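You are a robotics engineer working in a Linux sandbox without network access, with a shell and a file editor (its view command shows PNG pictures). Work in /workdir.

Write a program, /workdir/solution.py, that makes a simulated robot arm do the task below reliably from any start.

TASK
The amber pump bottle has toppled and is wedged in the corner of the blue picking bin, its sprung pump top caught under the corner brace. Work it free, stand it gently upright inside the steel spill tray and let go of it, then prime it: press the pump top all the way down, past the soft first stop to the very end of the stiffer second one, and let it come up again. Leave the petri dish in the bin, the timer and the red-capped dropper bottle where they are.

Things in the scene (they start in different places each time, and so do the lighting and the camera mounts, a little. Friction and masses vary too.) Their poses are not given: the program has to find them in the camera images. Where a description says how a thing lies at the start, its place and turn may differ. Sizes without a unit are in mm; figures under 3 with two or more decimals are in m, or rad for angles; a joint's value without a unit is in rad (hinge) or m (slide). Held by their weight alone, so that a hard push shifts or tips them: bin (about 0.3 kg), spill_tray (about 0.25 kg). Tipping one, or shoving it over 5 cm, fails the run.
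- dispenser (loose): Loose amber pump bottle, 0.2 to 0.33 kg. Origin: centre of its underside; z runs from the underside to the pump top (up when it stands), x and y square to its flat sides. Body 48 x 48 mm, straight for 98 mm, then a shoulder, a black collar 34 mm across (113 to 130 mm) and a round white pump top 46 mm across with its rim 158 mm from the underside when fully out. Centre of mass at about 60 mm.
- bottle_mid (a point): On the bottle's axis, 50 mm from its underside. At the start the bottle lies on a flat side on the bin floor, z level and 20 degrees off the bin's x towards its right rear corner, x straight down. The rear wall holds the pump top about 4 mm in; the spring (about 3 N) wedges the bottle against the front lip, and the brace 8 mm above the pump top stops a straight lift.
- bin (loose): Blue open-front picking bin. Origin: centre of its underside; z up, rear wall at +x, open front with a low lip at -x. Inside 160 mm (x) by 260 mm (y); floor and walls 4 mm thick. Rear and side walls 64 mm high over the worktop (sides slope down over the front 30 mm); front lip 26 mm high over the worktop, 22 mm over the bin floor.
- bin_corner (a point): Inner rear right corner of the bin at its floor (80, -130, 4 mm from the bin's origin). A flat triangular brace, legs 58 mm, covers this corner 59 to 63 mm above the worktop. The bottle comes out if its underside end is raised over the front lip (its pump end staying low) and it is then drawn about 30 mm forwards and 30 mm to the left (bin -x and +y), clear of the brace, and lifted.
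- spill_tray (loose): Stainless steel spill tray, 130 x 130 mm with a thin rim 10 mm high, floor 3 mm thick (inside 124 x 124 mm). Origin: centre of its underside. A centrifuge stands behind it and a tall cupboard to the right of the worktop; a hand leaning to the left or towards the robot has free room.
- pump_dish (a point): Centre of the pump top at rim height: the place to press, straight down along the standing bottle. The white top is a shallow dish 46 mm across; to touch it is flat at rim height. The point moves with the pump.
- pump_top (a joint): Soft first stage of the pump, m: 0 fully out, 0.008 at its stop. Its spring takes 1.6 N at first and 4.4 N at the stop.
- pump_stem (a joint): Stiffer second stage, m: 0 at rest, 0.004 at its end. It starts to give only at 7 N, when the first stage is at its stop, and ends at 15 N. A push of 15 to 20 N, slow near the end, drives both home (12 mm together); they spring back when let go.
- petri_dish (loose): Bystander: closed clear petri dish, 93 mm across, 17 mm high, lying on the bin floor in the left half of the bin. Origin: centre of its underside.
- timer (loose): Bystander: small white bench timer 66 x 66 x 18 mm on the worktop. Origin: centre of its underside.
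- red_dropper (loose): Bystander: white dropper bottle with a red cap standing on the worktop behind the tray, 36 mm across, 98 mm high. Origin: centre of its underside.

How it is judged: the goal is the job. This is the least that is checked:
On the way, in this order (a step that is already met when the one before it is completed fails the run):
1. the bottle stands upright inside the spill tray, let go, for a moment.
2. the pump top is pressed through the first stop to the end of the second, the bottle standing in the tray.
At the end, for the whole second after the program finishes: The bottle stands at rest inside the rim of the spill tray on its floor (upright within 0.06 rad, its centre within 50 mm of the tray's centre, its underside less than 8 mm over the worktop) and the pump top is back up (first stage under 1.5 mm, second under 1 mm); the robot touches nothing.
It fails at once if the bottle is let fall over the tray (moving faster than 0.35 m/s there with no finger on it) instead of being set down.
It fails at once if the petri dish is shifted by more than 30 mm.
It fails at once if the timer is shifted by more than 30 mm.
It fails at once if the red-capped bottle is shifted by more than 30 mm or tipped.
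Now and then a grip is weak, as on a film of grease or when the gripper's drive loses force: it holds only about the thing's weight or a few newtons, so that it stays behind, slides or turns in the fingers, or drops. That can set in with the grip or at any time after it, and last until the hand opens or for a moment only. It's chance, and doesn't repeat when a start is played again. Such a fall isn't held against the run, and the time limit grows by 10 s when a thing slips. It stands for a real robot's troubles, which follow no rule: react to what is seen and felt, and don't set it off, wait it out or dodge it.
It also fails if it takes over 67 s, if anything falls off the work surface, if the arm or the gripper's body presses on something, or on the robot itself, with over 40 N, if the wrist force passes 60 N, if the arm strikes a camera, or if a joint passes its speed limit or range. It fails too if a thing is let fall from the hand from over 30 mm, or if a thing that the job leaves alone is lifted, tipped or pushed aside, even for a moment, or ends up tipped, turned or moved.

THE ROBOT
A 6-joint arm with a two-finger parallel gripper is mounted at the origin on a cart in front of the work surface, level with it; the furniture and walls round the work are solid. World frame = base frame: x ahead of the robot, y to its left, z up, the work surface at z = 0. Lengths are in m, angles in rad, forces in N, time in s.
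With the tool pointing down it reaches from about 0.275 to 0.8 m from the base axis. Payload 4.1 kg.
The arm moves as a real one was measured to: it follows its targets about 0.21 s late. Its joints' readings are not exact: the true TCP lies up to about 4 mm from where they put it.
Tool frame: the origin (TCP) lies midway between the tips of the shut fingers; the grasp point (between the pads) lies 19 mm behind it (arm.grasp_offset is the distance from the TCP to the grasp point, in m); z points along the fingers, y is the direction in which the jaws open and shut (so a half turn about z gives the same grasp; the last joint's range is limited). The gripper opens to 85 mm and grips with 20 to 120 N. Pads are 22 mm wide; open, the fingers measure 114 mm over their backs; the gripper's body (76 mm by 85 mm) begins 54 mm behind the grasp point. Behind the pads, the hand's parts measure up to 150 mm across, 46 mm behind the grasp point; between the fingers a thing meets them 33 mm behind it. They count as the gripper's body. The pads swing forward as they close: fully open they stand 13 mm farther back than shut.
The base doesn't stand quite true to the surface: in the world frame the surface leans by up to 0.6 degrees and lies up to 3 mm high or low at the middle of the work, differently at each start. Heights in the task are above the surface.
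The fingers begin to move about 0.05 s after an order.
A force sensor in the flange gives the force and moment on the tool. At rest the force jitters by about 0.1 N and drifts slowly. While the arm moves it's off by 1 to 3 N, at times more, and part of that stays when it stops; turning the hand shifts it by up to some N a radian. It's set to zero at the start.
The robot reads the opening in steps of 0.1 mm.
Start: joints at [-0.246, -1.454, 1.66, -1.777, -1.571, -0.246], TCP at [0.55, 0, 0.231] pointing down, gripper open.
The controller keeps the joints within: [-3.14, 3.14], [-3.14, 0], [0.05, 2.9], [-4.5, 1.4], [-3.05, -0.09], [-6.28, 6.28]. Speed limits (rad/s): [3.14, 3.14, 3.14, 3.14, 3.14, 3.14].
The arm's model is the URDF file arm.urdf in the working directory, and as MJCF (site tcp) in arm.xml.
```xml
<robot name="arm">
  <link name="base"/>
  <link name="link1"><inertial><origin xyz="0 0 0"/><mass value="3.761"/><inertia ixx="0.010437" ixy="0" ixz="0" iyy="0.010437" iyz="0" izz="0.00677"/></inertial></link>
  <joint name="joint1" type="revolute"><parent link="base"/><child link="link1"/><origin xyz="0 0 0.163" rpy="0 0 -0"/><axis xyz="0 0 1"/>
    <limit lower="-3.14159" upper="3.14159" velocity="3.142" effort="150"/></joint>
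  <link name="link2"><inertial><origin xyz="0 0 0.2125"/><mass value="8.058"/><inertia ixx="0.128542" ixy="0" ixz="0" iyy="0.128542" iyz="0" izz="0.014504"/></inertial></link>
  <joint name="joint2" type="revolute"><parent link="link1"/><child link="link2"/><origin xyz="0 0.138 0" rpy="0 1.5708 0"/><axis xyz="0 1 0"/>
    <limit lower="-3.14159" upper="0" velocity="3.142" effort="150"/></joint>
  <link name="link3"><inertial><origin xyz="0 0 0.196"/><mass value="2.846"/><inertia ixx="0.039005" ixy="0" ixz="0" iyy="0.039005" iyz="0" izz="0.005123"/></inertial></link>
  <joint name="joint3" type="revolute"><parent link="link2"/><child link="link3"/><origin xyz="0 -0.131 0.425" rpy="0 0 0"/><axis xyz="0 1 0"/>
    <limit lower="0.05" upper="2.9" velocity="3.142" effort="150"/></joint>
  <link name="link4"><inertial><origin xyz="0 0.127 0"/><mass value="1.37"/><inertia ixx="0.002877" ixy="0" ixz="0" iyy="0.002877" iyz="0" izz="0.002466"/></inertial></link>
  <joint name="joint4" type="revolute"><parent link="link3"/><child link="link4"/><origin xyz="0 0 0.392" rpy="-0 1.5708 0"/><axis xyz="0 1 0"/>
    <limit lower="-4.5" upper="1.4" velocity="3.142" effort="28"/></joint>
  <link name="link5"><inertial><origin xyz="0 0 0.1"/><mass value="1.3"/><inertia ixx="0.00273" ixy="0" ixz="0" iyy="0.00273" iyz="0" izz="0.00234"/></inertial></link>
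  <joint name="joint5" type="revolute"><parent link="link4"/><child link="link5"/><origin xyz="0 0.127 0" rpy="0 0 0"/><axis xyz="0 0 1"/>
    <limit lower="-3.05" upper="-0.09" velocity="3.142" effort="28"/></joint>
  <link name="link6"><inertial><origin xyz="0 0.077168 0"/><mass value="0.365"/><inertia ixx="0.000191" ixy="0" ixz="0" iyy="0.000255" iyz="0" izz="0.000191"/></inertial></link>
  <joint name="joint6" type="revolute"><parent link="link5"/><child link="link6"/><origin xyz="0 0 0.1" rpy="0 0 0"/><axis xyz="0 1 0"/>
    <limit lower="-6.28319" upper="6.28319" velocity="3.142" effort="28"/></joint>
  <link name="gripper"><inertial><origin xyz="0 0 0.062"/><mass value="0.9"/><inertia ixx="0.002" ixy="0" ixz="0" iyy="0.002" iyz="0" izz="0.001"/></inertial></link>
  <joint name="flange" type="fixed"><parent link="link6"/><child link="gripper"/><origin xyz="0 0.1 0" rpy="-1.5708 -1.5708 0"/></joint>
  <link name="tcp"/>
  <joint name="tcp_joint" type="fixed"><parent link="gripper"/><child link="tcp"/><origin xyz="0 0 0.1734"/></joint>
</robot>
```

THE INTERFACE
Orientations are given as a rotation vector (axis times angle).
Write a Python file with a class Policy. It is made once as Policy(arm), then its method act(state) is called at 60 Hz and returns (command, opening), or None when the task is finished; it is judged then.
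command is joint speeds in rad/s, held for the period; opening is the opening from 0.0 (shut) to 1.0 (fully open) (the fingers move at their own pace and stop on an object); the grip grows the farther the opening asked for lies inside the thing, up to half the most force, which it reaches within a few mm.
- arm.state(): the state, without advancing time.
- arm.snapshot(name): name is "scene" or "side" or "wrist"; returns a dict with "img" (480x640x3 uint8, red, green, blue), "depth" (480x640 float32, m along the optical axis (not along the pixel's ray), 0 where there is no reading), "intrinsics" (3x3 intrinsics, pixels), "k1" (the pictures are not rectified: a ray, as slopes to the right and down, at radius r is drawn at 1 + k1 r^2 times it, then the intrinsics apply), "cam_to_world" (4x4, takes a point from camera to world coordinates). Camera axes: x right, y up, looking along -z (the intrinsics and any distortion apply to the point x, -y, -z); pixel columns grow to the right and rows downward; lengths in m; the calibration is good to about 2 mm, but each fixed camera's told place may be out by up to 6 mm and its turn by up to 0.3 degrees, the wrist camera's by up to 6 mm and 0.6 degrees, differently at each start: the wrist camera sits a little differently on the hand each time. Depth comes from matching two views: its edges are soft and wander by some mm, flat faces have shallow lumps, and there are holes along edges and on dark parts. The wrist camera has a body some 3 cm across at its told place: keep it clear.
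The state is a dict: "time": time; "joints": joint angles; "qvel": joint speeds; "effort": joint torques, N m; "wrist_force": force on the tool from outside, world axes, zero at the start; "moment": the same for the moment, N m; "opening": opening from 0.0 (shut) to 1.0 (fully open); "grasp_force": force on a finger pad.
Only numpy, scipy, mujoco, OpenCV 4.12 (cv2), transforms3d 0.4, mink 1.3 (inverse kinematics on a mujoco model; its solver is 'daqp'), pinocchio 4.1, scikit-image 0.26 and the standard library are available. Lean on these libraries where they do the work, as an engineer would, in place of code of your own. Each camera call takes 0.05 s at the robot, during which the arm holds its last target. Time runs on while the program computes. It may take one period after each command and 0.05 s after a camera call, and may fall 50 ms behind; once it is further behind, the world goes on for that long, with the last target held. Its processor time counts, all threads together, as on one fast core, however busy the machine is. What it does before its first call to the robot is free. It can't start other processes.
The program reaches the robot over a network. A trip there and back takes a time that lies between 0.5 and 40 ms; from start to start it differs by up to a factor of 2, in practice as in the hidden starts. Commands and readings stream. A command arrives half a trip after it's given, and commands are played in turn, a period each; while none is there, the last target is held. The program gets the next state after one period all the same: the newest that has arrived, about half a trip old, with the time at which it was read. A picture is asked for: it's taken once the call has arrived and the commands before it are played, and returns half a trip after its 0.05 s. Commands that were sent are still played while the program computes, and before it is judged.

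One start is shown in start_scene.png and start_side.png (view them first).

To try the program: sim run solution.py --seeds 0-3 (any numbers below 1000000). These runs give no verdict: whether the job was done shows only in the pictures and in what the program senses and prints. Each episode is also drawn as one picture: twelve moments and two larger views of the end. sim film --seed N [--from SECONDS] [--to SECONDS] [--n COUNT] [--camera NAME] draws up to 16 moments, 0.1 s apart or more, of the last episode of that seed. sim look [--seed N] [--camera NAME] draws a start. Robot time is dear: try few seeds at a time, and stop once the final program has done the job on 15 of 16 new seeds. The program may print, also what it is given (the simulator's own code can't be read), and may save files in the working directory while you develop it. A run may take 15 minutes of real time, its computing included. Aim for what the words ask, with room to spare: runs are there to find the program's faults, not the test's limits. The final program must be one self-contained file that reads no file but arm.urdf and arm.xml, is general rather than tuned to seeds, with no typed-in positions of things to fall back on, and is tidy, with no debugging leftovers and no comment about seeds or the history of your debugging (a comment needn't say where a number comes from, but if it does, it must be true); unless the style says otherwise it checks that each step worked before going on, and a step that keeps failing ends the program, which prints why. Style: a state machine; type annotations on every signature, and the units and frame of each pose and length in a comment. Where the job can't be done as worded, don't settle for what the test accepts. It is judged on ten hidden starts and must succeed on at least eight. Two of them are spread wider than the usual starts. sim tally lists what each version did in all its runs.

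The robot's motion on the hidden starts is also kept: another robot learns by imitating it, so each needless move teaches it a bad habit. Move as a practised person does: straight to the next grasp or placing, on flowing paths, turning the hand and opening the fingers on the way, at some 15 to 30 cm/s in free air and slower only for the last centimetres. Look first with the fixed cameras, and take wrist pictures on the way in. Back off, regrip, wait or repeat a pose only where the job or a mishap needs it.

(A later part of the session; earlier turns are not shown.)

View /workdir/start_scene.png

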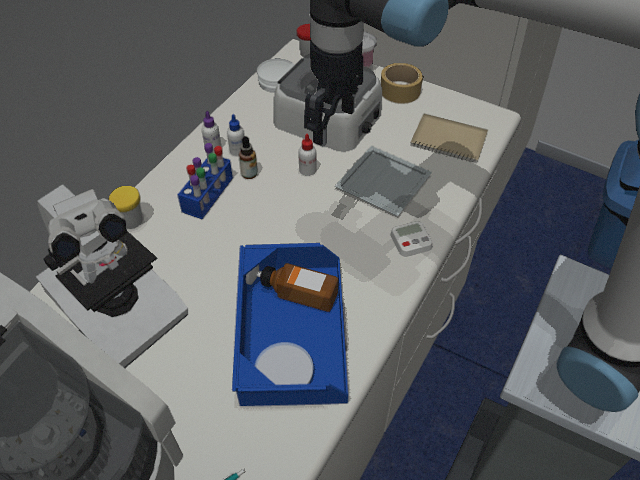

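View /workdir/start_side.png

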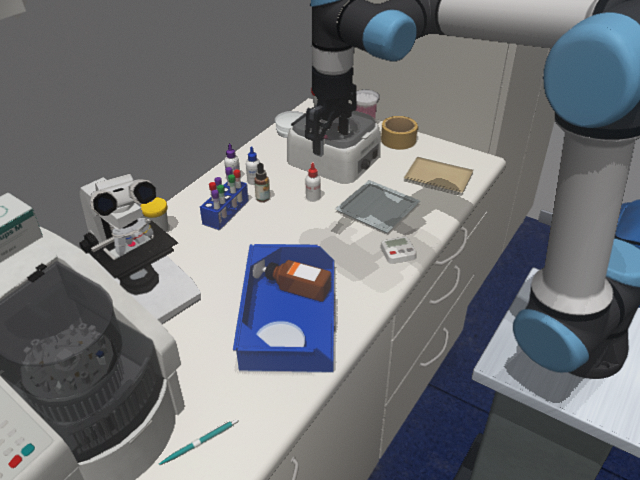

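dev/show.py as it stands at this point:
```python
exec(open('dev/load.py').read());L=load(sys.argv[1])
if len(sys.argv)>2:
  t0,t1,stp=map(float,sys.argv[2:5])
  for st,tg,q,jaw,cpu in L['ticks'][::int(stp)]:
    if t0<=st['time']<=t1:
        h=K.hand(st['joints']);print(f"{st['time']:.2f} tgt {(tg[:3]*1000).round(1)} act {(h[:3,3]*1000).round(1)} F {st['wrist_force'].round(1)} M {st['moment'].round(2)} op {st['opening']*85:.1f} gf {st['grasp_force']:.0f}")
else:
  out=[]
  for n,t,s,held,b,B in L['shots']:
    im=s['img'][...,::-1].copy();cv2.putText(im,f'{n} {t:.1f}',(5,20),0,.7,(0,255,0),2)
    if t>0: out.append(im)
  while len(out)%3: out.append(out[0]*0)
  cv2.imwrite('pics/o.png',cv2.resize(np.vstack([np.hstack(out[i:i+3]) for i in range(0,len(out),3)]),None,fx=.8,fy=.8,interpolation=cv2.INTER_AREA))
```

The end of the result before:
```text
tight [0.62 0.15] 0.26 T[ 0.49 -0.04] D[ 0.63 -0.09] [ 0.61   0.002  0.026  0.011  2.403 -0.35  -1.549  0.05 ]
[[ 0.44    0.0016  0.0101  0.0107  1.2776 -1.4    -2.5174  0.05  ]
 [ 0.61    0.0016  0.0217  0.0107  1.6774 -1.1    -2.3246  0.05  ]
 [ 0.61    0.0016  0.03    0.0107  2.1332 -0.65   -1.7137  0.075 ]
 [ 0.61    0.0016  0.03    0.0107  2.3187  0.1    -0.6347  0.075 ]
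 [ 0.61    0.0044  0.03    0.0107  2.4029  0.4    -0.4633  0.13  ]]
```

```bash
cd /workdir; cat > dev/fault.py <<'E'

_Logged = Policy
class Policy(_Logged):
    t0=None; over=False; cmd=0.0478
    def act(s, st):
        kind,ev,delay,hide=FAULT
        e=[x for x in s.log['ev'] if x[0]==ev]
        on=bool(e) and st['time']>e[0][1]+delay and not s.over
        if on and s.t0 is None: s.t0=st['time']; print('  FAULT on',round(s.t0,2))
        real=st['grasp_force']
        if on and hide and kind!='drop' and st['opening']>.5: st=dict(st,grasp_force=60.)
        r=super().act(st)
        if on and r is not None:
            if s.jaw>0.06 or (kind=='drop' and st['time']>s.t0+.35) or (kind=='brief' and st['time']>s.t0+.6): s.over=True
            elif kind=='drop': r=(r[0],0.7)
            else:
                if st['time']>s.t0+.15: s.cmd+=np.clip(real-WEAK,-3,3)*6e-6
                r=(r[0],s.cmd/.085)
        return r
E
cat > dev/f.sh <<'E'
# name seed fault weakN
cd /workdir; (cat dev/logged.py dev/fault.py; echo "FAULT=$3; WEAK=${4:-3}") > dev/f_$1.py; sim run dev/f_$1.py --seeds $2
E
sh dev/f.sh a 6 "('drop','carry',0.9,0)"; sh dev/f.sh b 7 "('drop','carry',1.8,0)";  sh dev/f.sh c 8 "('weak','free',0.0,1)" 2
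```

```text
seed 6: ran (20.54 s, 0.32 s of it while the program computed)
  peaks (forces smoothed over 0.04 s; joint_speed as a share of its limit): {'wrist_N': 19.5, 'joint_speed': 0.6}
  printed:
      hold 3.67 1.6 tilt 1.752 [0.1675 0.203  0.0588]
      FAULT on 4.69
      hold 4.78 1.8 tilt 1.779 [0.1829 0.2357 0.1312]
      hold 4.96 124.7 tilt 1.564 [0.2428 0.2047 0.0362]
    5.6 s, LAY_DOWN: the bottle slipped out of the fingers
      hold 10.13 1.1 tilt 1.519 [0.2332 0.2023 0.111 ]
      hold 10.82 1.4 tilt 0.896 [0.1403 0.1236 0.1226]
      hold 11.53 4.9 tilt 0.197 [0.0199 0.016  0.1025]
      hold 12.67 0.2 tilt 0.005 [-0.0002 -0.0001  0.0063]
    done at 19.0 s
    peak dF [('survey', 0), ('reach', 4), ('grip', 12), ('free', 17), ('carry', 4), ('lay_down', 2), ('recover', 3), ('reach', 4), ('grip', 11), ('free', 0), ('carry', 16), ('set_down', 11), ('release', 10), ('press', 18), ('confirm', 20)]
    WEAK 4.8 10.8 0.0
    bin moved mm [ 4.7 -2.2] deg 1.3
    log 9 [('survey', 0.0), ('reach', 0.0), ('grip', 2.4), ('free', 2.7), ('carry', 3.8), ('lay_down', 5.0), ('recover', 5.6), ('reach', 6.8), ('grip', 9.1), ('free', 9.4), ('carry', 9.4), ('set_down', 11.5), ('release', 12.7), ('press', 13.9), ('confirm', 17.9)] placing [ 0.619 -0.071  0.063 -0.65  -1.043 -0.   ]
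seed 6 drawn, picture: /workdir/pics/film_18_6.png
1 run
seed 7: ran (22.09 s, 0.33 s of it while the program computed)
  peaks (forces smoothed over 0.04 s; joint_speed as a share of its limit): {'wrist_N': 19.69, 'joint_speed': 0.56}
  printed:
      hold 4.04 1.0 tilt 1.752 [0.057  0.2952 0.0573]
      hold 5.24 0.3 tilt 1.72 [0.0484 0.3184 0.1298]
      FAULT on 5.96
      hold 6.06 5.4 tilt 0.861 [0.0209 0.1642 0.0995]
      hold 6.46 119.0 tilt 1.536 [0.0137 0.079  0.0825]
    6.6 s, LAY_DOWN: the bottle slipped out of the fingers
      hold 12.32 4.2 tilt 1.543 [0.0432 0.1014 0.077 ]
      hold 13.43 0.3 tilt 0.295 [0.004  0.0204 0.0334]
      hold 14.72 0.3 tilt 0.026 [-0.002  -0.0002  0.0044]
    done at 20.5 s
    peak dF [('survey', 0), ('reach', 5), ('grip', 8), ('free', 13), ('carry', 9), ('lay_down', 2), ('recover', 3), ('reach', 7), ('grip', 6), ('free', 0), ('carry', 10), ('set_down', 15), ('release', 12), ('press', 18), ('confirm', 20)]
    WEAK 3.0 6.5 0.0
    bin moved mm [ 1.4 -1.7] deg 0.6
    log 10 [('survey', 0.0), ('reach', 0.0), ('grip', 2.8), ('free', 3.0), ('carry', 4.1), ('lay_down', 6.5), ('recover', 6.6), ('reach', 7.8), ('grip', 11.3), ('free', 11.6), ('carry', 11.6), ('set_down', 13.4), ('release', 14.7), ('press', 16.0), ('confirm', 19.4)] placing [ 0.522 -0.117  0.06  -1.55  -1.048 -0.   ]
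seed 7 drawn, picture: /workdir/pics/film_19_7.png
1 run
seed 8: ran (19.13 s, 0.17 s of it while the program computed)
  peaks (forces smoothed over 0.04 s; joint_speed as a share of its limit): {'wrist_N': 19.09, 'joint_speed': 0.76}
  printed:
      FAULT on 2.77
      hold 3.75 10.0 tilt 1.685 [0.1942 0.0618 0.0433]
    4.0 s, FREE: the bottle stayed behind
      hold 7.89 0.9 tilt 1.746 [0.2012 0.054  0.0541]
      hold 9.07 0.4 tilt 1.7 [0.1972 0.086  0.1049]
      hold 10.42 0.4 tilt 0.162 [0.0168 0.008  0.0494]
      hold 11.77 0.1 tilt 0.023 [-0.002  -0.0003  0.0035]
    done at 17.6 s
    peak dF [('survey', 0), ('reach', 4), ('grip', 7), ('free', 9), ('recover', 2), ('reach', 2), ('grip', 5), ('free', 7), ('carry', 8), ('set_down', 13), ('release', 11), ('press', 24), ('confirm', 19)]
    bin moved mm [ 0.9 -1.9] deg 0.4
    log 11 [('survey', 0.0), ('reach', 0.0), ('grip', 2.5), ('free', 2.8), ('recover', 4.0), ('reach', 4.9), ('grip', 6.7), ('free', 6.9), ('carry', 8.0), ('set_down', 10.4), ('release', 11.8), ('press', 13.0), ('confirm', 16.5)] placing [ 0.51  -0.074  0.062 -0.35  -0.97   0.   ]
seed 8 drawn, picture: /workdir/pics/film_20_8.png
1 run
```

View /workdir/pics/film_19_7.png

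```bash
cd /workdir; python dev/show.py 9 9.0 11.6 8;  python dev/show.py 10 2.7 4.2 6; python dev/show.py 10; sh dev/f.sh d 9 "('weak','carry',0.3,1)" 4; sh dev/f.sh e 10 "('weak','carry',1.3,1)" 4; sh dev/f.sh g 11 "('weak','set_down',0.0,1)" 3
```

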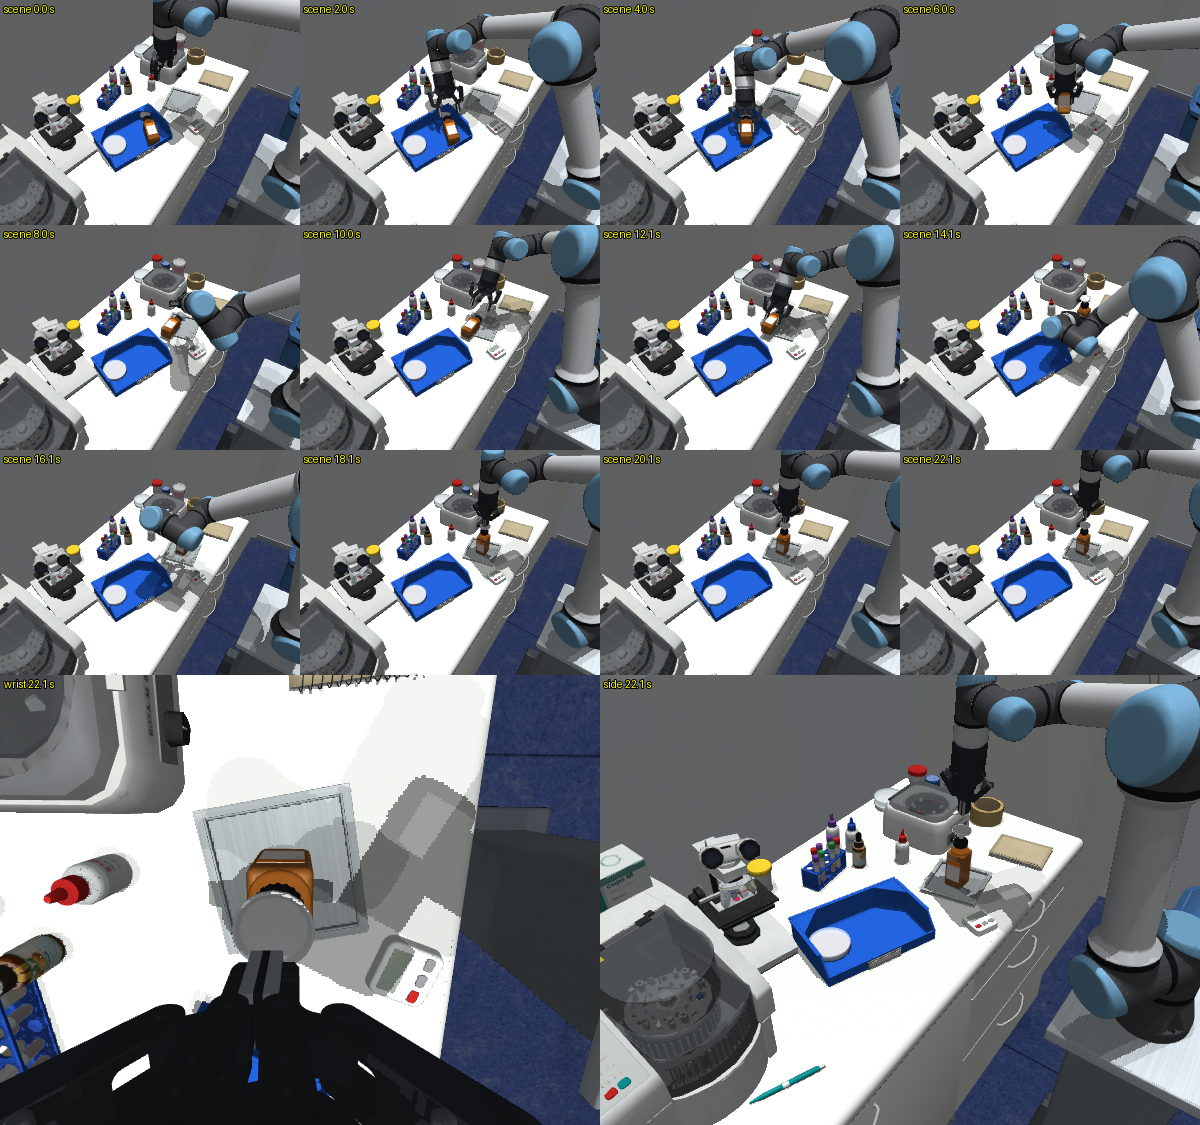

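```text
9.05 tgt [500.9 147.8  44.9] act [502.6 146.7  47.8] F [ 1.  -1.3 -0.5] M [-0.53 -0.83  0.05] op 54.3 gf 0
9.18 tgt [500.9 147.8  44.9] act [501.4 147.5  45.8] F [ 1.1 -1.6 -0.5] M [-0.52 -0.82  0.06] op 53.0 gf 0
9.32 tgt [500.9 147.8  44.9] act [501.  147.7  45.2] F [ 0.9 -1.7 -0.4] M [-0.54 -0.82  0.07] op 48.8 gf 0
9.45 tgt [500.9 147.8  45.7] act [501.  147.8  45.3] F [ 1.4 -2.5  5.9] M [-0.36  0.1   0.21] op 46.9 gf 61
9.58 tgt [500.9 147.8  55.8] act [501.  147.8  45.4] F [ 1.6 -1.5 -2.8] M [-0.7  -1.11  0.06] op 46.9 gf 62
9.72 tgt [501.1 147.4  80. ] act [500.7 147.8  49.3] F [ 0.8 -1.3 -5.2] M [-0.78 -1.21  0.06] op 46.9 gf 62
9.85 tgt [502.9 144.1 113.1] act [500.9 147.6  63.3] F [ 0.1 -0.6 -5. ] M [-0.77 -1.21  0.04] op 46.9 gf 62
9.98 tgt [507.5 135.7 145.3] act [502.1 146.1  88.2] F [ 0.4 -0.7 -5.5] M [-0.72 -1.16  0.04] op 46.9 gf 62
10.12 tgt [515.3 121.4 167. ] act [505.2 141.2 118.5] F [ 1.1 -0.8 -2.7] M [-0.64 -1.05  0.04] op 46.9 gf 62
10.33 tgt [526.2 101.5 174.6] act [513.  126.6 156.4] F [ 0.9 -1.2 -3.5] M [-0.51 -0.83  0.05] op 46.9 gf 62
10.47 tgt [539.5  77.1 174.9] act [519.4 114.5 166.7] F [ 1.3  0.2 -2.5] M [-0.41 -0.7   0.04] op 46.9 gf 62
10.60 tgt [554.4  49.8 174.9] act [529.9  95.5 170.8] F [ 1.8 -2.1 -2.6] M [-0.27 -0.45  0.05] op 46.9 gf 62
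10.73 tgt [569.8  21.5 174.9] act [543.5  71.4 171.4] F [ 2.3 -3.  -5.6] M [-0.1  -0.24  0.05] op 46.9 gf 62
10.95 tgt [584.6  -5.5 174.9] act [568.1  28.7 170.9] F [ 1.3 -3.5 -1.6] M [0.1  0.35 0.06] op 46.6 gf 70
11.08 tgt [597.6 -29.3 174.9] act [578.1  10.1 172.4] F [ 1.9 -1.8 -0.5] M [0.42 0.65 0.11] op 46.6 gf 70
11.22 tgt [608.  -48.4 174.6] act [590.5 -11.  172.4] F [ 3.9 -2.4 -0. ] M [0.58 0.89 0.1 ] op 46.6 gf 70
11.35 tgt [615.3 -61.7 166.5] act [602.3 -31.9 172.4] F [ 2.9 -1.6 -0.9] M [0.7  1.09 0.09] op 46.6 gf 70
11.48 tgt [619.4 -69.2 144.2] act [611.3 -49.1 169.8] F [ 2.5 -2.8  1.6] M [0.78 1.19 0.07] op 46.6 gf 70
2.76 tgt [526.9 117.7  47.4] act [528.  116.8  49.4] F [ 1.4 -2.9 -2. ] M [-0.7  -0.73 -0.03] op 53.2 gf 0
2.86 tgt [526.9 117.7  47.4] act [527.4 117.3  48.2] F [ 1.2 -2.5 -1.6] M [-0.69 -0.73 -0.02] op 53.0 gf 0
2.96 tgt [526.9 117.7  47.4] act [527.1 117.6  47.7] F [ 3.3 -1.3 -0.4] M [-0.24 -0.99 -0.39] op 50.0 gf 1
3.06 tgt [526.9 117.7  47.4] act [527.3 117.6  47.9] F [ 1.1 -4.3  6.3] M [-0.05  0.01 -0.  ] op 46.9 gf 54
3.16 tgt [527.5 118.6  47.4] act [527.3 117.6  48. ] F [ 1.3 -4.4  6.8] M [-0.07 -0.    0.  ] op 46.7 gf 60
3.26 tgt [529.5 121.5  47.5] act [527.4 117.7  48. ] F [ 0.8 -6.2  7.7] M [-0.27  0.31  0.38] op 46.7 gf 61
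3.36 tgt [532.6 126.1  47.7] act [527.9 118.5  48. ] F [-0.3 -5.   7.9] M [-0.09  0.46  0.37] op 46.7 gf 60
3.46 tgt [536.3 131.   48.9] act [529.1 120.9  48. ] F [-2.8 -2.9  7.1] M [0.26 0.84 0.34] op 46.7 gf 60
3.56 tgt [539.9 134.2  52.5] act [531.5 124.7  48.1] F [-2.  -0.5  1.3] M [-0.17  0.14  0.16] op 46.7 gf 61
3.66 tgt [542.4 134.8  58. ] act [534.5 128.7  48.8] F [ 0.  -2.4 -5.2] M [-0.96 -0.8  -0.03] op 46.7 gf 62
3.76 tgt [543.9 133.3  64.2] act [537.5 132.   51.4] F [-0.5 -3.2 -4.5] M [-1.1  -0.8  -0.04] op 46.7 gf 62
3.86 tgt [544.7 131.5  69.4] act [540.1 133.5  55.7] F [-0.2 -3.8 -4.4] M [-1.2  -0.84 -0.03] op 46.7 gf 62
3.96 tgt [545.2 130.4  72.4] act [542.1 133.2  60.8] F [ 0.3 -4.7 -5.1] M [-1.31 -0.86 -0.03] op 46.7 gf 62
4.14 tgt [545.3 130.2  73.2] act [544.3 131.3  68.9] F [-0.6 -4.3 -5.3] M [-1.36 -0.84 -0.01] op 46.7 gf 62
seed 9: ran (33.15 s, 0.25 s of it while the program computed)
  peaks (forces smoothed over 0.04 s; joint_speed as a share of its limit): {'wrist_N': 19.14, 'joint_speed': 0.75}
  printed:
      hold 3.7 1.2 tilt 1.738 [0.2198 0.116  0.0544]
      FAULT on 4.12
      hold 4.9 34.3 tilt 2.076 [0.2268 0.148  0.1295]
    7.4 s, LAY_DOWN: the bottle was put down to be gripped anew
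      hold 11.24 1.5 tilt 1.661 [0.2282 0.1473 0.123 ]
      hold 11.79 0.9 tilt 1.219 [0.1695 0.1185 0.1178]
      hold 12.73 1.7 tilt 0.126 [0.0156 0.0093 0.0854]
      hold 14.1 0.2 tilt 0.017 [-0.0013 -0.0002  0.0034]
    20.1 s, CONFIRM: the bottle does not stand in the tray
      hold 24.28 1.2 tilt 0.034 [-0.0037 -0.0001  0.0306]
      hold 25.62 0.3 tilt 0.033 [-0.0023  0.0002  0.0036]
    done at 31.6 s
    peak dF [('survey', 0), ('reach', 4), ('grip', 10), ('free', 13), ('carry', 4), ('lay_down', 9), ('recover', 3), ('reach', 3), ('grip', 7), ('free', 0), ('carry', 13), ('set_down', 14), ('release', 11), ('press', 18), ('confirm', 20), ('recover', 3), ('reach', 5), ('grip', 2), ('free', 0), ('carry', 7), ('set_down', 15), ('release', 12), ('press', 18), ('confirm', 20)]
    bin moved mm [ 2. -2.] deg 0.6
    log 12 [('survey', 0.0), ('reach', 0.0), ('grip', 2.5), ('free', 2.7), ('carry', 3.8), ('lay_down', 4.9), ('recover', 7.4), ('reach', 8.3), ('grip', 10.2), ('free', 10.5), ('carry', 10.5), ('set_down', 12.7), ('release', 14.1), ('press', 15.3), ('confirm', 19.0), ('recover', 20.1), ('reach', 21.1), ('grip', 23.5), ('free', 23.8), ('carry', 23.8), ('set_down', 24.3), ('release', 25.6), ('press', 26.9), ('confirm', 30.5)] placing [ 0.524 -0.178  0.062 -0.35  -0.961 -0.   ]
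seed 9 drawn, picture: /workdir/pics/film_21_9.png
1 run
seed 10: ran (26.26 s, 0.47 s of it while the program computed)
  peaks (forces smoothed over 0.04 s; joint_speed as a share of its limit): {'wrist_N': 18.61, 'joint_speed': 0.72}
  printed:
      hold 3.76 0.8 tilt 1.749 [0.1739 0.1722 0.0575]
      hold 4.95 0.1 tilt 1.714 [0.1783 0.2014 0.1298]
      FAULT on 5.17
      hold 6.4 196.6 tilt 1.251 [0.186  0.1616 0.0326]
    11.1 s, LAY_DOWN: the bottle was put down to be gripped anew
      hold 16.35 0.4 tilt 1.085 [0.1615 0.1489 0.0984]
      hold 17.23 0.2 tilt 0.176 [0.0234 0.0208 0.0932]
      hold 18.46 0.3 tilt 0.011 [-0.0013 -0.0003  0.0046]
    done at 24.7 s
    peak dF [('survey', 0), ('reach', 3), ('grip', 12), ('free', 16), ('carry', 5), ('set_down', 0), ('lay_down', 3), ('recover', 3), ('reach', 5), ('grip', 9), ('free', 0), ('carry', 14), ('set_down', 11), ('release', 10), ('press', 20), ('confirm', 20)]
    WEAK 10.7 15.6 0.0
    bin moved mm [ 1.9 -1.2] deg 0.7
    log 13 [('survey', 0.0), ('reach', 0.0), ('grip', 2.5), ('free', 2.8), ('carry', 3.9), ('set_down', 6.4), ('lay_down', 6.4), ('recover', 11.1), ('reach', 12.0), ('grip', 15.4), ('free', 15.6), ('carry', 15.6), ('set_down', 17.2), ('release', 18.5), ('press', 19.7), ('confirm', 23.6)] placing [ 0.535 -0.176  0.061 -0.5   -0.969 -0.   ]
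seed 10 drawn, picture: /workdir/pics/film_22_10.png
1 run
seed 11: ran (14.7 s, 0.17 s of it while the program computed)
  peaks (forces smoothed over 0.04 s; joint_speed as a share of its limit): {'wrist_N': 20.65, 'joint_speed': 0.63}
  printed:
      hold 4.1 0.4 tilt 1.737 [0.1197 0.3411 0.0518]
      hold 5.33 0.3 tilt 1.703 [0.1162 0.3656 0.124 ]
      hold 6.76 0.5 tilt 0.113 [0.0132 0.0067 0.0939]
      FAULT on 6.84
      hold 7.69 12.8 tilt 0.03 [-0.0001 -0.0082  0.0022]
    done at 13.2 s
    peak dF [('survey', 0), ('reach', 3), ('grip', 10), ('free', 15), ('carry', 8), ('set_down', 9), ('release', 6), ('press', 22), ('confirm', 22)]
    bin moved mm [ 3.3 -2.8] deg 0.4
    log 14 [('survey', 0.0), ('reach', 0.0), ('grip', 2.9), ('free', 3.1), ('carry', 4.2), ('set_down', 6.8), ('release', 7.7), ('press', 8.9), ('confirm', 12.1)] placing [ 0.425 -0.165  0.046 -1.1   -0.956  0.   ]
seed 11 drawn, picture: /workdir/pics/film_23_11.png
1 run
```

```bash
cd /workdir; python dev/show.py 9 10.5 11 1; python dev/show.py 12 11.6 12.0 1; cat > dev/t9.py <<'E'
exec(open('dev/load.py').read())
out=[]
_s=sight
def sight(v,c,m):
    global LAST;LAST=_s(v,c,m);return LAST
for k in sys.argv[1:]:
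  L=load(k)
  for n,t,s,held,b,_ in L['shots'][3:]:
    if n!='wrist' or held is not None or t<7 or tilt_of(b)>.5:continue
    v,h=wv(L,s);p,sh=match_bottle(v,b);seen=LAST
    q=to_local(b,v.points[v.solid&~v.dark]);top=q[(np.hypot(q[:,0],q[:,1])<.035)&(q[:,2]>.14)]
    print(k,round(t,1),'top' if h[2,2]<-.99 else 'obl',round(sh,2),round(tilt_of(p),3),to_local(L['tray'],p[:3,3]),len(top),np.median(top,axis=0))
    if tilt_of(p)>.05 or sh<.8:
      im=s['img'][...,::-1].copy();e=outline_errors(seen,transform(p,AMBER_CORNERS));d=bottle_distance(to_local(p,seen.surface))
      for q,x in zip(px(v,s,seen.outline),e): cv2.circle(im,q,1,(0,255,0) if abs(x)<.002 else (0,0,255),-1)
      for q,x in zip(px(v,s,v.project(seen.surface)),d): cv2.circle(im,q,1,(255,255,0) if abs(x)<.002 else (255,0,255),-1)
      out.append(im)
while len(out)%3 or not out: out.append(np.zeros((480,640,3),np.uint8))
cv2.imwrite('pics/o.png',np.vstack([np.hstack(out[i:i+3]) for i in range(0,len(out),3)]))
E
python dev/t9.py 1 5 6 7 8 9 10 11 12 13 14
```

View /workdir/pics/o.png

```text
10.50 tgt [543.1  70.5 174.9] act [521.7 110.3 168.3] F [ 1.2  0.6 -2.3] M [-0.37 -0.63  0.04] op 46.9 gf 62
10.52 tgt [545.   67.1 174.9] act [522.9 108.1 168.9] F [ 2.1 -0.  -3.1] M [-0.36 -0.6   0.05] op 46.9 gf 62
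10.53 tgt [546.8  63.7 174.9] act [524.2 105.7 169.4] F [ 2.6  0.7 -3.7] M [-0.35 -0.58  0.05] op 46.9 gf 62
10.55 tgt [548.7  60.2 174.9] act [525.5 103.3 169.9] F [ 2.4  0.1 -2.8] M [-0.33 -0.54  0.05] op 46.9 gf 62
10.57 tgt [550.6  56.8 174.9] act [526.9 100.8 170.3] F [ 1.8 -1.9 -2.6] M [-0.31 -0.51  0.06] op 46.9 gf 62
10.58 tgt [552.5  53.3 174.9] act [528.3  98.1 170.6] F [ 1.8 -2.2 -2. ] M [-0.3  -0.48  0.05] op 46.9 gf 62
10.60 tgt [554.4  49.8 174.9] act [529.9  95.5 170.8] F [ 1.8 -2.1 -2.6] M [-0.27 -0.45  0.05] op 46.9 gf 62
10.62 tgt [556.4  46.2 174.9] act [531.4  92.7 171. ] F [ 2.3 -2.6 -2.4] M [-0.25 -0.41  0.06] op 46.9 gf 62
10.63 tgt [558.3  42.7 174.9] act [533.   89.8 171.2] F [ 1.6 -3.1 -2.7] M [-0.23 -0.37  0.07] op 46.9 gf 62
10.65 tgt [560.2  39.2 174.9] act [534.7  86.9 171.3] F [ 1.6 -3.5 -2.4] M [-0.21 -0.34  0.06] op 46.9 gf 62
10.67 tgt [562.2  35.6 174.9] act [536.4  83.9 171.3] F [ 1.8 -3.  -3.4] M [-0.18 -0.31  0.06] op 46.9 gf 62
10.68 tgt [564.1  32.1 174.9] act [538.1  80.9 171.4] F [ 2.3 -2.9 -5. ] M [-0.16 -0.26  0.06] op 46.9 gf 62
10.70 tgt [566.   28.6 174.9] act [539.9  77.8 171.4] F [ 4.  -3.9 -3.1] M [-0.15 -0.22  0.07] op 46.9 gf 62
10.72 tgt [567.9  25.  174.9] act [541.7  74.6 171.4] F [ 3.5 -3.4 -4.1] M [-0.12 -0.19  0.08] op 46.9 gf 62
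10.73 tgt [569.8  21.5 174.9] act [543.5  71.4 171.4] F [ 2.3 -3.  -5.6] M [-0.1  -0.24  0.05] op 46.9 gf 62
10.75 tgt [571.8  18.  174.9] act [545.4  68.2 171.4] F [ 1.8 -4.  -3.8] M [-0.03 -0.1   0.08] op 46.9 gf 62
10.77 tgt [573.6  14.6 174.9] act [547.3  64.9 171.3] F [ 1.1 -2.9 -3.5] M [-0.03 -0.07  0.08] op 46.9 gf 62
10.78 tgt [575.5  11.1 174.9] act [549.3  61.6 171.3] F [ 2.8 -3.  -2.9] M [-0.01 -0.    0.08] op 46.9 gf 62
10.80 tgt [577.4   7.7 174.9] act [551.2  58.2 171.2] F [ 2.1 -2.7 -4.2] M [0.01 0.04 0.08] op 47.1 gf 48
10.82 tgt [579.2   4.4 174.9] act [553.2  54.9 171.2] F [ 2.8 -2.6 -2.4] M [0.02 0.03 0.08] op 47.3 gf 34
10.92 tgt [581.    1.  174.9] act [565.1  34.5 170.9] F [ 2.3 -1.9 -1.2] M [0.12 0.24 0.09] op 46.6 gf 70
10.93 tgt [582.8  -2.2 174.9] act [566.7  31.5 170.9] F [ 0.5 -3.  -1.6] M [0.07 0.33 0.06] op 46.6 gf 70
10.95 tgt [584.6  -5.5 174.9] act [568.1  28.7 170.9] F [ 1.3 -3.5 -1.6] M [0.1  0.35 0.06] op 46.6 gf 70
10.97 tgt [586.3  -8.7 174.9] act [569.4  26.1 171. ] F [ 2.2 -4.  -1.9] M [0.14 0.4  0.06] op 46.6 gf 70
10.98 tgt [588.1 -11.8 174.9] act [570.5  23.8 171.2] F [ 1.2 -2.2 -2.6] M [0.23 0.5  0.07] op 46.6 gf 70
11.00 tgt [589.7 -14.9 174.9] act [571.6  21.6 171.4] F [ 2.5 -2.  -0.5] M [0.31 0.54 0.08] op 46.6 gf 70
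11.61 tgt [485.7 -25.2 152. ] act [477.1  13.  149.6] F [-2.2 -2.6 -4.7] M [-0.16 -1.2  -0.01] op 47.0 gf 62
11.62 tgt [486.4 -28.4 152. ] act [477.6  10.9 149.7] F [-2.3 -2.3 -6.3] M [-0.15 -1.16 -0.01] op 47.0 gf 62
11.64 tgt [487.2 -31.6 152. ] act [478.1   8.8 149.8] F [-2.6 -1.1 -6.2] M [-0.14 -1.13  0.  ] op 47.0 gf 62
11.66 tgt [488.  -34.8 152. ] act [478.7   6.6 149.9] F [-2.6 -2.2 -6.4] M [-0.13 -1.1  -0.01] op 47.0 gf 62
11.68 tgt [488.7 -38.1 152. ] act [479.3   4.3 150. ] F [-2.5 -1.2 -6.2] M [-0.12 -1.06 -0.  ] op 47.0 gf 62
11.69 tgt [489.5 -41.4 152. ] act [479.9   1.9 150. ] F [-2.1 -1.2 -5.2] M [-0.11 -1.02 -0.01] op 47.0 gf 62
11.71 tgt [490.3 -44.7 152. ] act [480.5  -0.6 150. ] F [-2.7  0.  -8.2] M [ 0.5  -1.28 -0.14] op 47.0 gf 63
11.72 tgt [491.1 -48.1 152. ] act [481.1  -3.2 150. ] F [-0.7  0.8 -6.7] M [ 0.17 -1.08 -0.12] op 47.0 gf 63
11.74 tgt [491.8 -51.4 152. ] act [481.8  -5.8 150. ] F [ 0.1  0.2 -5. ] M [-0.02 -0.95 -0.02] op 47.0 gf 63
11.76 tgt [492.6 -54.8 152. ] act [482.5  -8.5 149.9] F [ 0.2  0.  -5.4] M [-0.04 -0.85 -0.01] op 47.0 gf 63
11.78 tgt [493.4 -58.2 152. ] act [483.2 -11.2 149.9] F [-1.2 -0.7 -4.3] M [-0.05 -0.77  0.01] op 47.3 gf 47
11.79 tgt [494.2 -61.6 152. ] act [484.  -14.  149.8] F [-1.   0.7 -3.8] M [-0.06 -0.77  0.02] op 47.4 gf 34
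11.88 tgt [495. -65. 152.] act [488.3 -30.4 149.4] F [-1.7 -0.8 -2.6] M [-0.04 -0.47  0.04] op 46.9 gf 69
11.90 tgt [495.8 -68.4 152. ] act [489.  -33.4 149.4] F [-1.  -2.2 -3.1] M [-0.1  -0.44  0.05] op 46.9 gf 69
11.92 tgt [496.6 -71.8 152. ] act [489.6 -36.2 149.4] F [-1.1 -2.  -2.7] M [-0.12 -0.38  0.05] op 46.9 gf 69
11.93 tgt [497.4 -75.2 152. ] act [490.1 -38.8 149.4] F [-1.5 -1.7 -2.9] M [-0.12 -0.3   0.04] op 46.9 gf 69
11.95 tgt [498.2 -78.6 152. ] act [490.5 -41.1 149.5] F [-0.5 -1.4 -3.3] M [-0.05 -0.23  0.03] op 46.9 gf 69
11.97 tgt [499. -82. 152.] act [491.  -43.3 149.6] F [-1.1 -1.3 -2. ] M [ 0.06 -0.19  0.02] op 46.9 gf 69
11.98 tgt [499.8 -85.4 152. ] act [491.5 -45.5 149.7] F [-0.2 -0.9 -2. ] M [ 0.12 -0.16  0.01] op 46.9 gf 69
12.00 tgt [500.6 -88.7 152. ] act [492.  -47.7 149.9] F [-0.1 -1.1 -0.7] M [ 0.17 -0.15  0.02] op 46.9 gf 69
1 8.7 obl 1.0 0.008 [-0.001   0.0004  0.0016] 1914 [0.0001 0.0002 0.1523]
1 13.1 top 0.95 0.021 [-0.0012 -0.0022  0.0034] 1376 [ 0.0046 -0.0028  0.1541]
5 9.2 obl 0.97 0.014 [ 0.0007 -0.0004  0.0037] 1954 [-0.0008 -0.0015  0.1523]
5 13.7 top 0.96 0.014 [ 0.0004 -0.0003  0.0049] 1568 [ 0.0073 -0.0002  0.1543]
6 9.0 obl 0.97 0.008 [-0.0011  0.0014  0.0018] 1858 [-0.0007 -0.0028  0.1529]
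6 13.9 top 0.92 0.022 [-0.0018 -0.0011  0.0024] 1254 [ 0.0029 -0.0003  0.1531]
7 8.8 obl 0.99 0.026 [-0.0018  0.0009  0.0032] 1747 [-0.001  -0.001   0.1524]
7 13.3 top 0.95 0.025 [-0.0009  0.0012  0.0043] 1139 [ 0.0036 -0.001   0.1533]
8 9.3 obl 0.98 0.005 [0.0002 0.0006 0.0038] 1834 [-0.0002 -0.0031  0.1525]
8 14.5 top 0.93 0.023 [-0.0027 -0.0006  0.0047] 1191 [ 0.0052 -0.0004  0.1536]
9 13.9 obl 0.98 0.024 [-0.0006  0.0023  0.0048] 1818 [-0.0007  0.0002  0.152 ]
9 19.0 top 0.93 0.041 [-0.0011  0.0032  0.0053] 1304 [ 0.0026 -0.0015  0.1536]
10 16.0 obl 0.98 0.007 [-0.0009  0.001   0.0034] 1777 [ 0.0007 -0.0019  0.1527]
10 20.5 top 0.93 0.023 [-0.0017  0.0024  0.004 ] 1233 [ 0.0028 -0.0003  0.1532]
11 13.0 obl 0.96 0.019 [-0.0012  0.002   0.0025] 2008 [-0.0013 -0.0015  0.152 ]
11 17.6 top 0.94 0.034 [-0.004   0.0014  0.0032] 1265 [ 0.0025 -0.0014  0.1534]
12 15.3 obl 0.96 0.017 [-0.0039 -0.001   0.0023] 2006 [-0.0005 -0.001   0.153 ]
12 20.1 top 0.96 0.116 [-0.0018  0.0097  0.0037] 1314 [ 0.0056 -0.0007  0.154 ]
12 21.1 top 0.92 0.187 [-0.0027  0.0153  0.0054] 1068 [-0.0114  0.0009  0.1535]
12 22.0 obl 0.94 0.026 [-0.0012 -0.0026  0.0037] 1970 [-0.0127 -0.0005  0.1507]
12 26.9 obl 0.96 0.009 [-0.0005 -0.0004  0.0027] 2050 [-0.0001 -0.0025  0.1529]
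12 31.6 top 0.93 0.041 [-0.0047 -0.0015  0.003 ] 1303 [ 0.0053 -0.0006  0.1537]
13 19.7 obl 0.96 0.018 [-0.0004  0.0017  0.0042] 1904 [-0.0001  0.0002  0.1526]
13 24.7 top 0.94 0.011 [-0.0003  0.0008  0.0049] 1222 [ 0.0032 -0.0007  0.1531]
14 8.9 obl 0.97 0.016 [-0.0002 -0.0071  0.0019] 2006 [-0.0007 -0.0028  0.1525]
14 13.2 top 0.94 0.044 [-0.0027 -0.007   0.0015] 1450 [ 0.0049 -0.0004  0.153 ]
```

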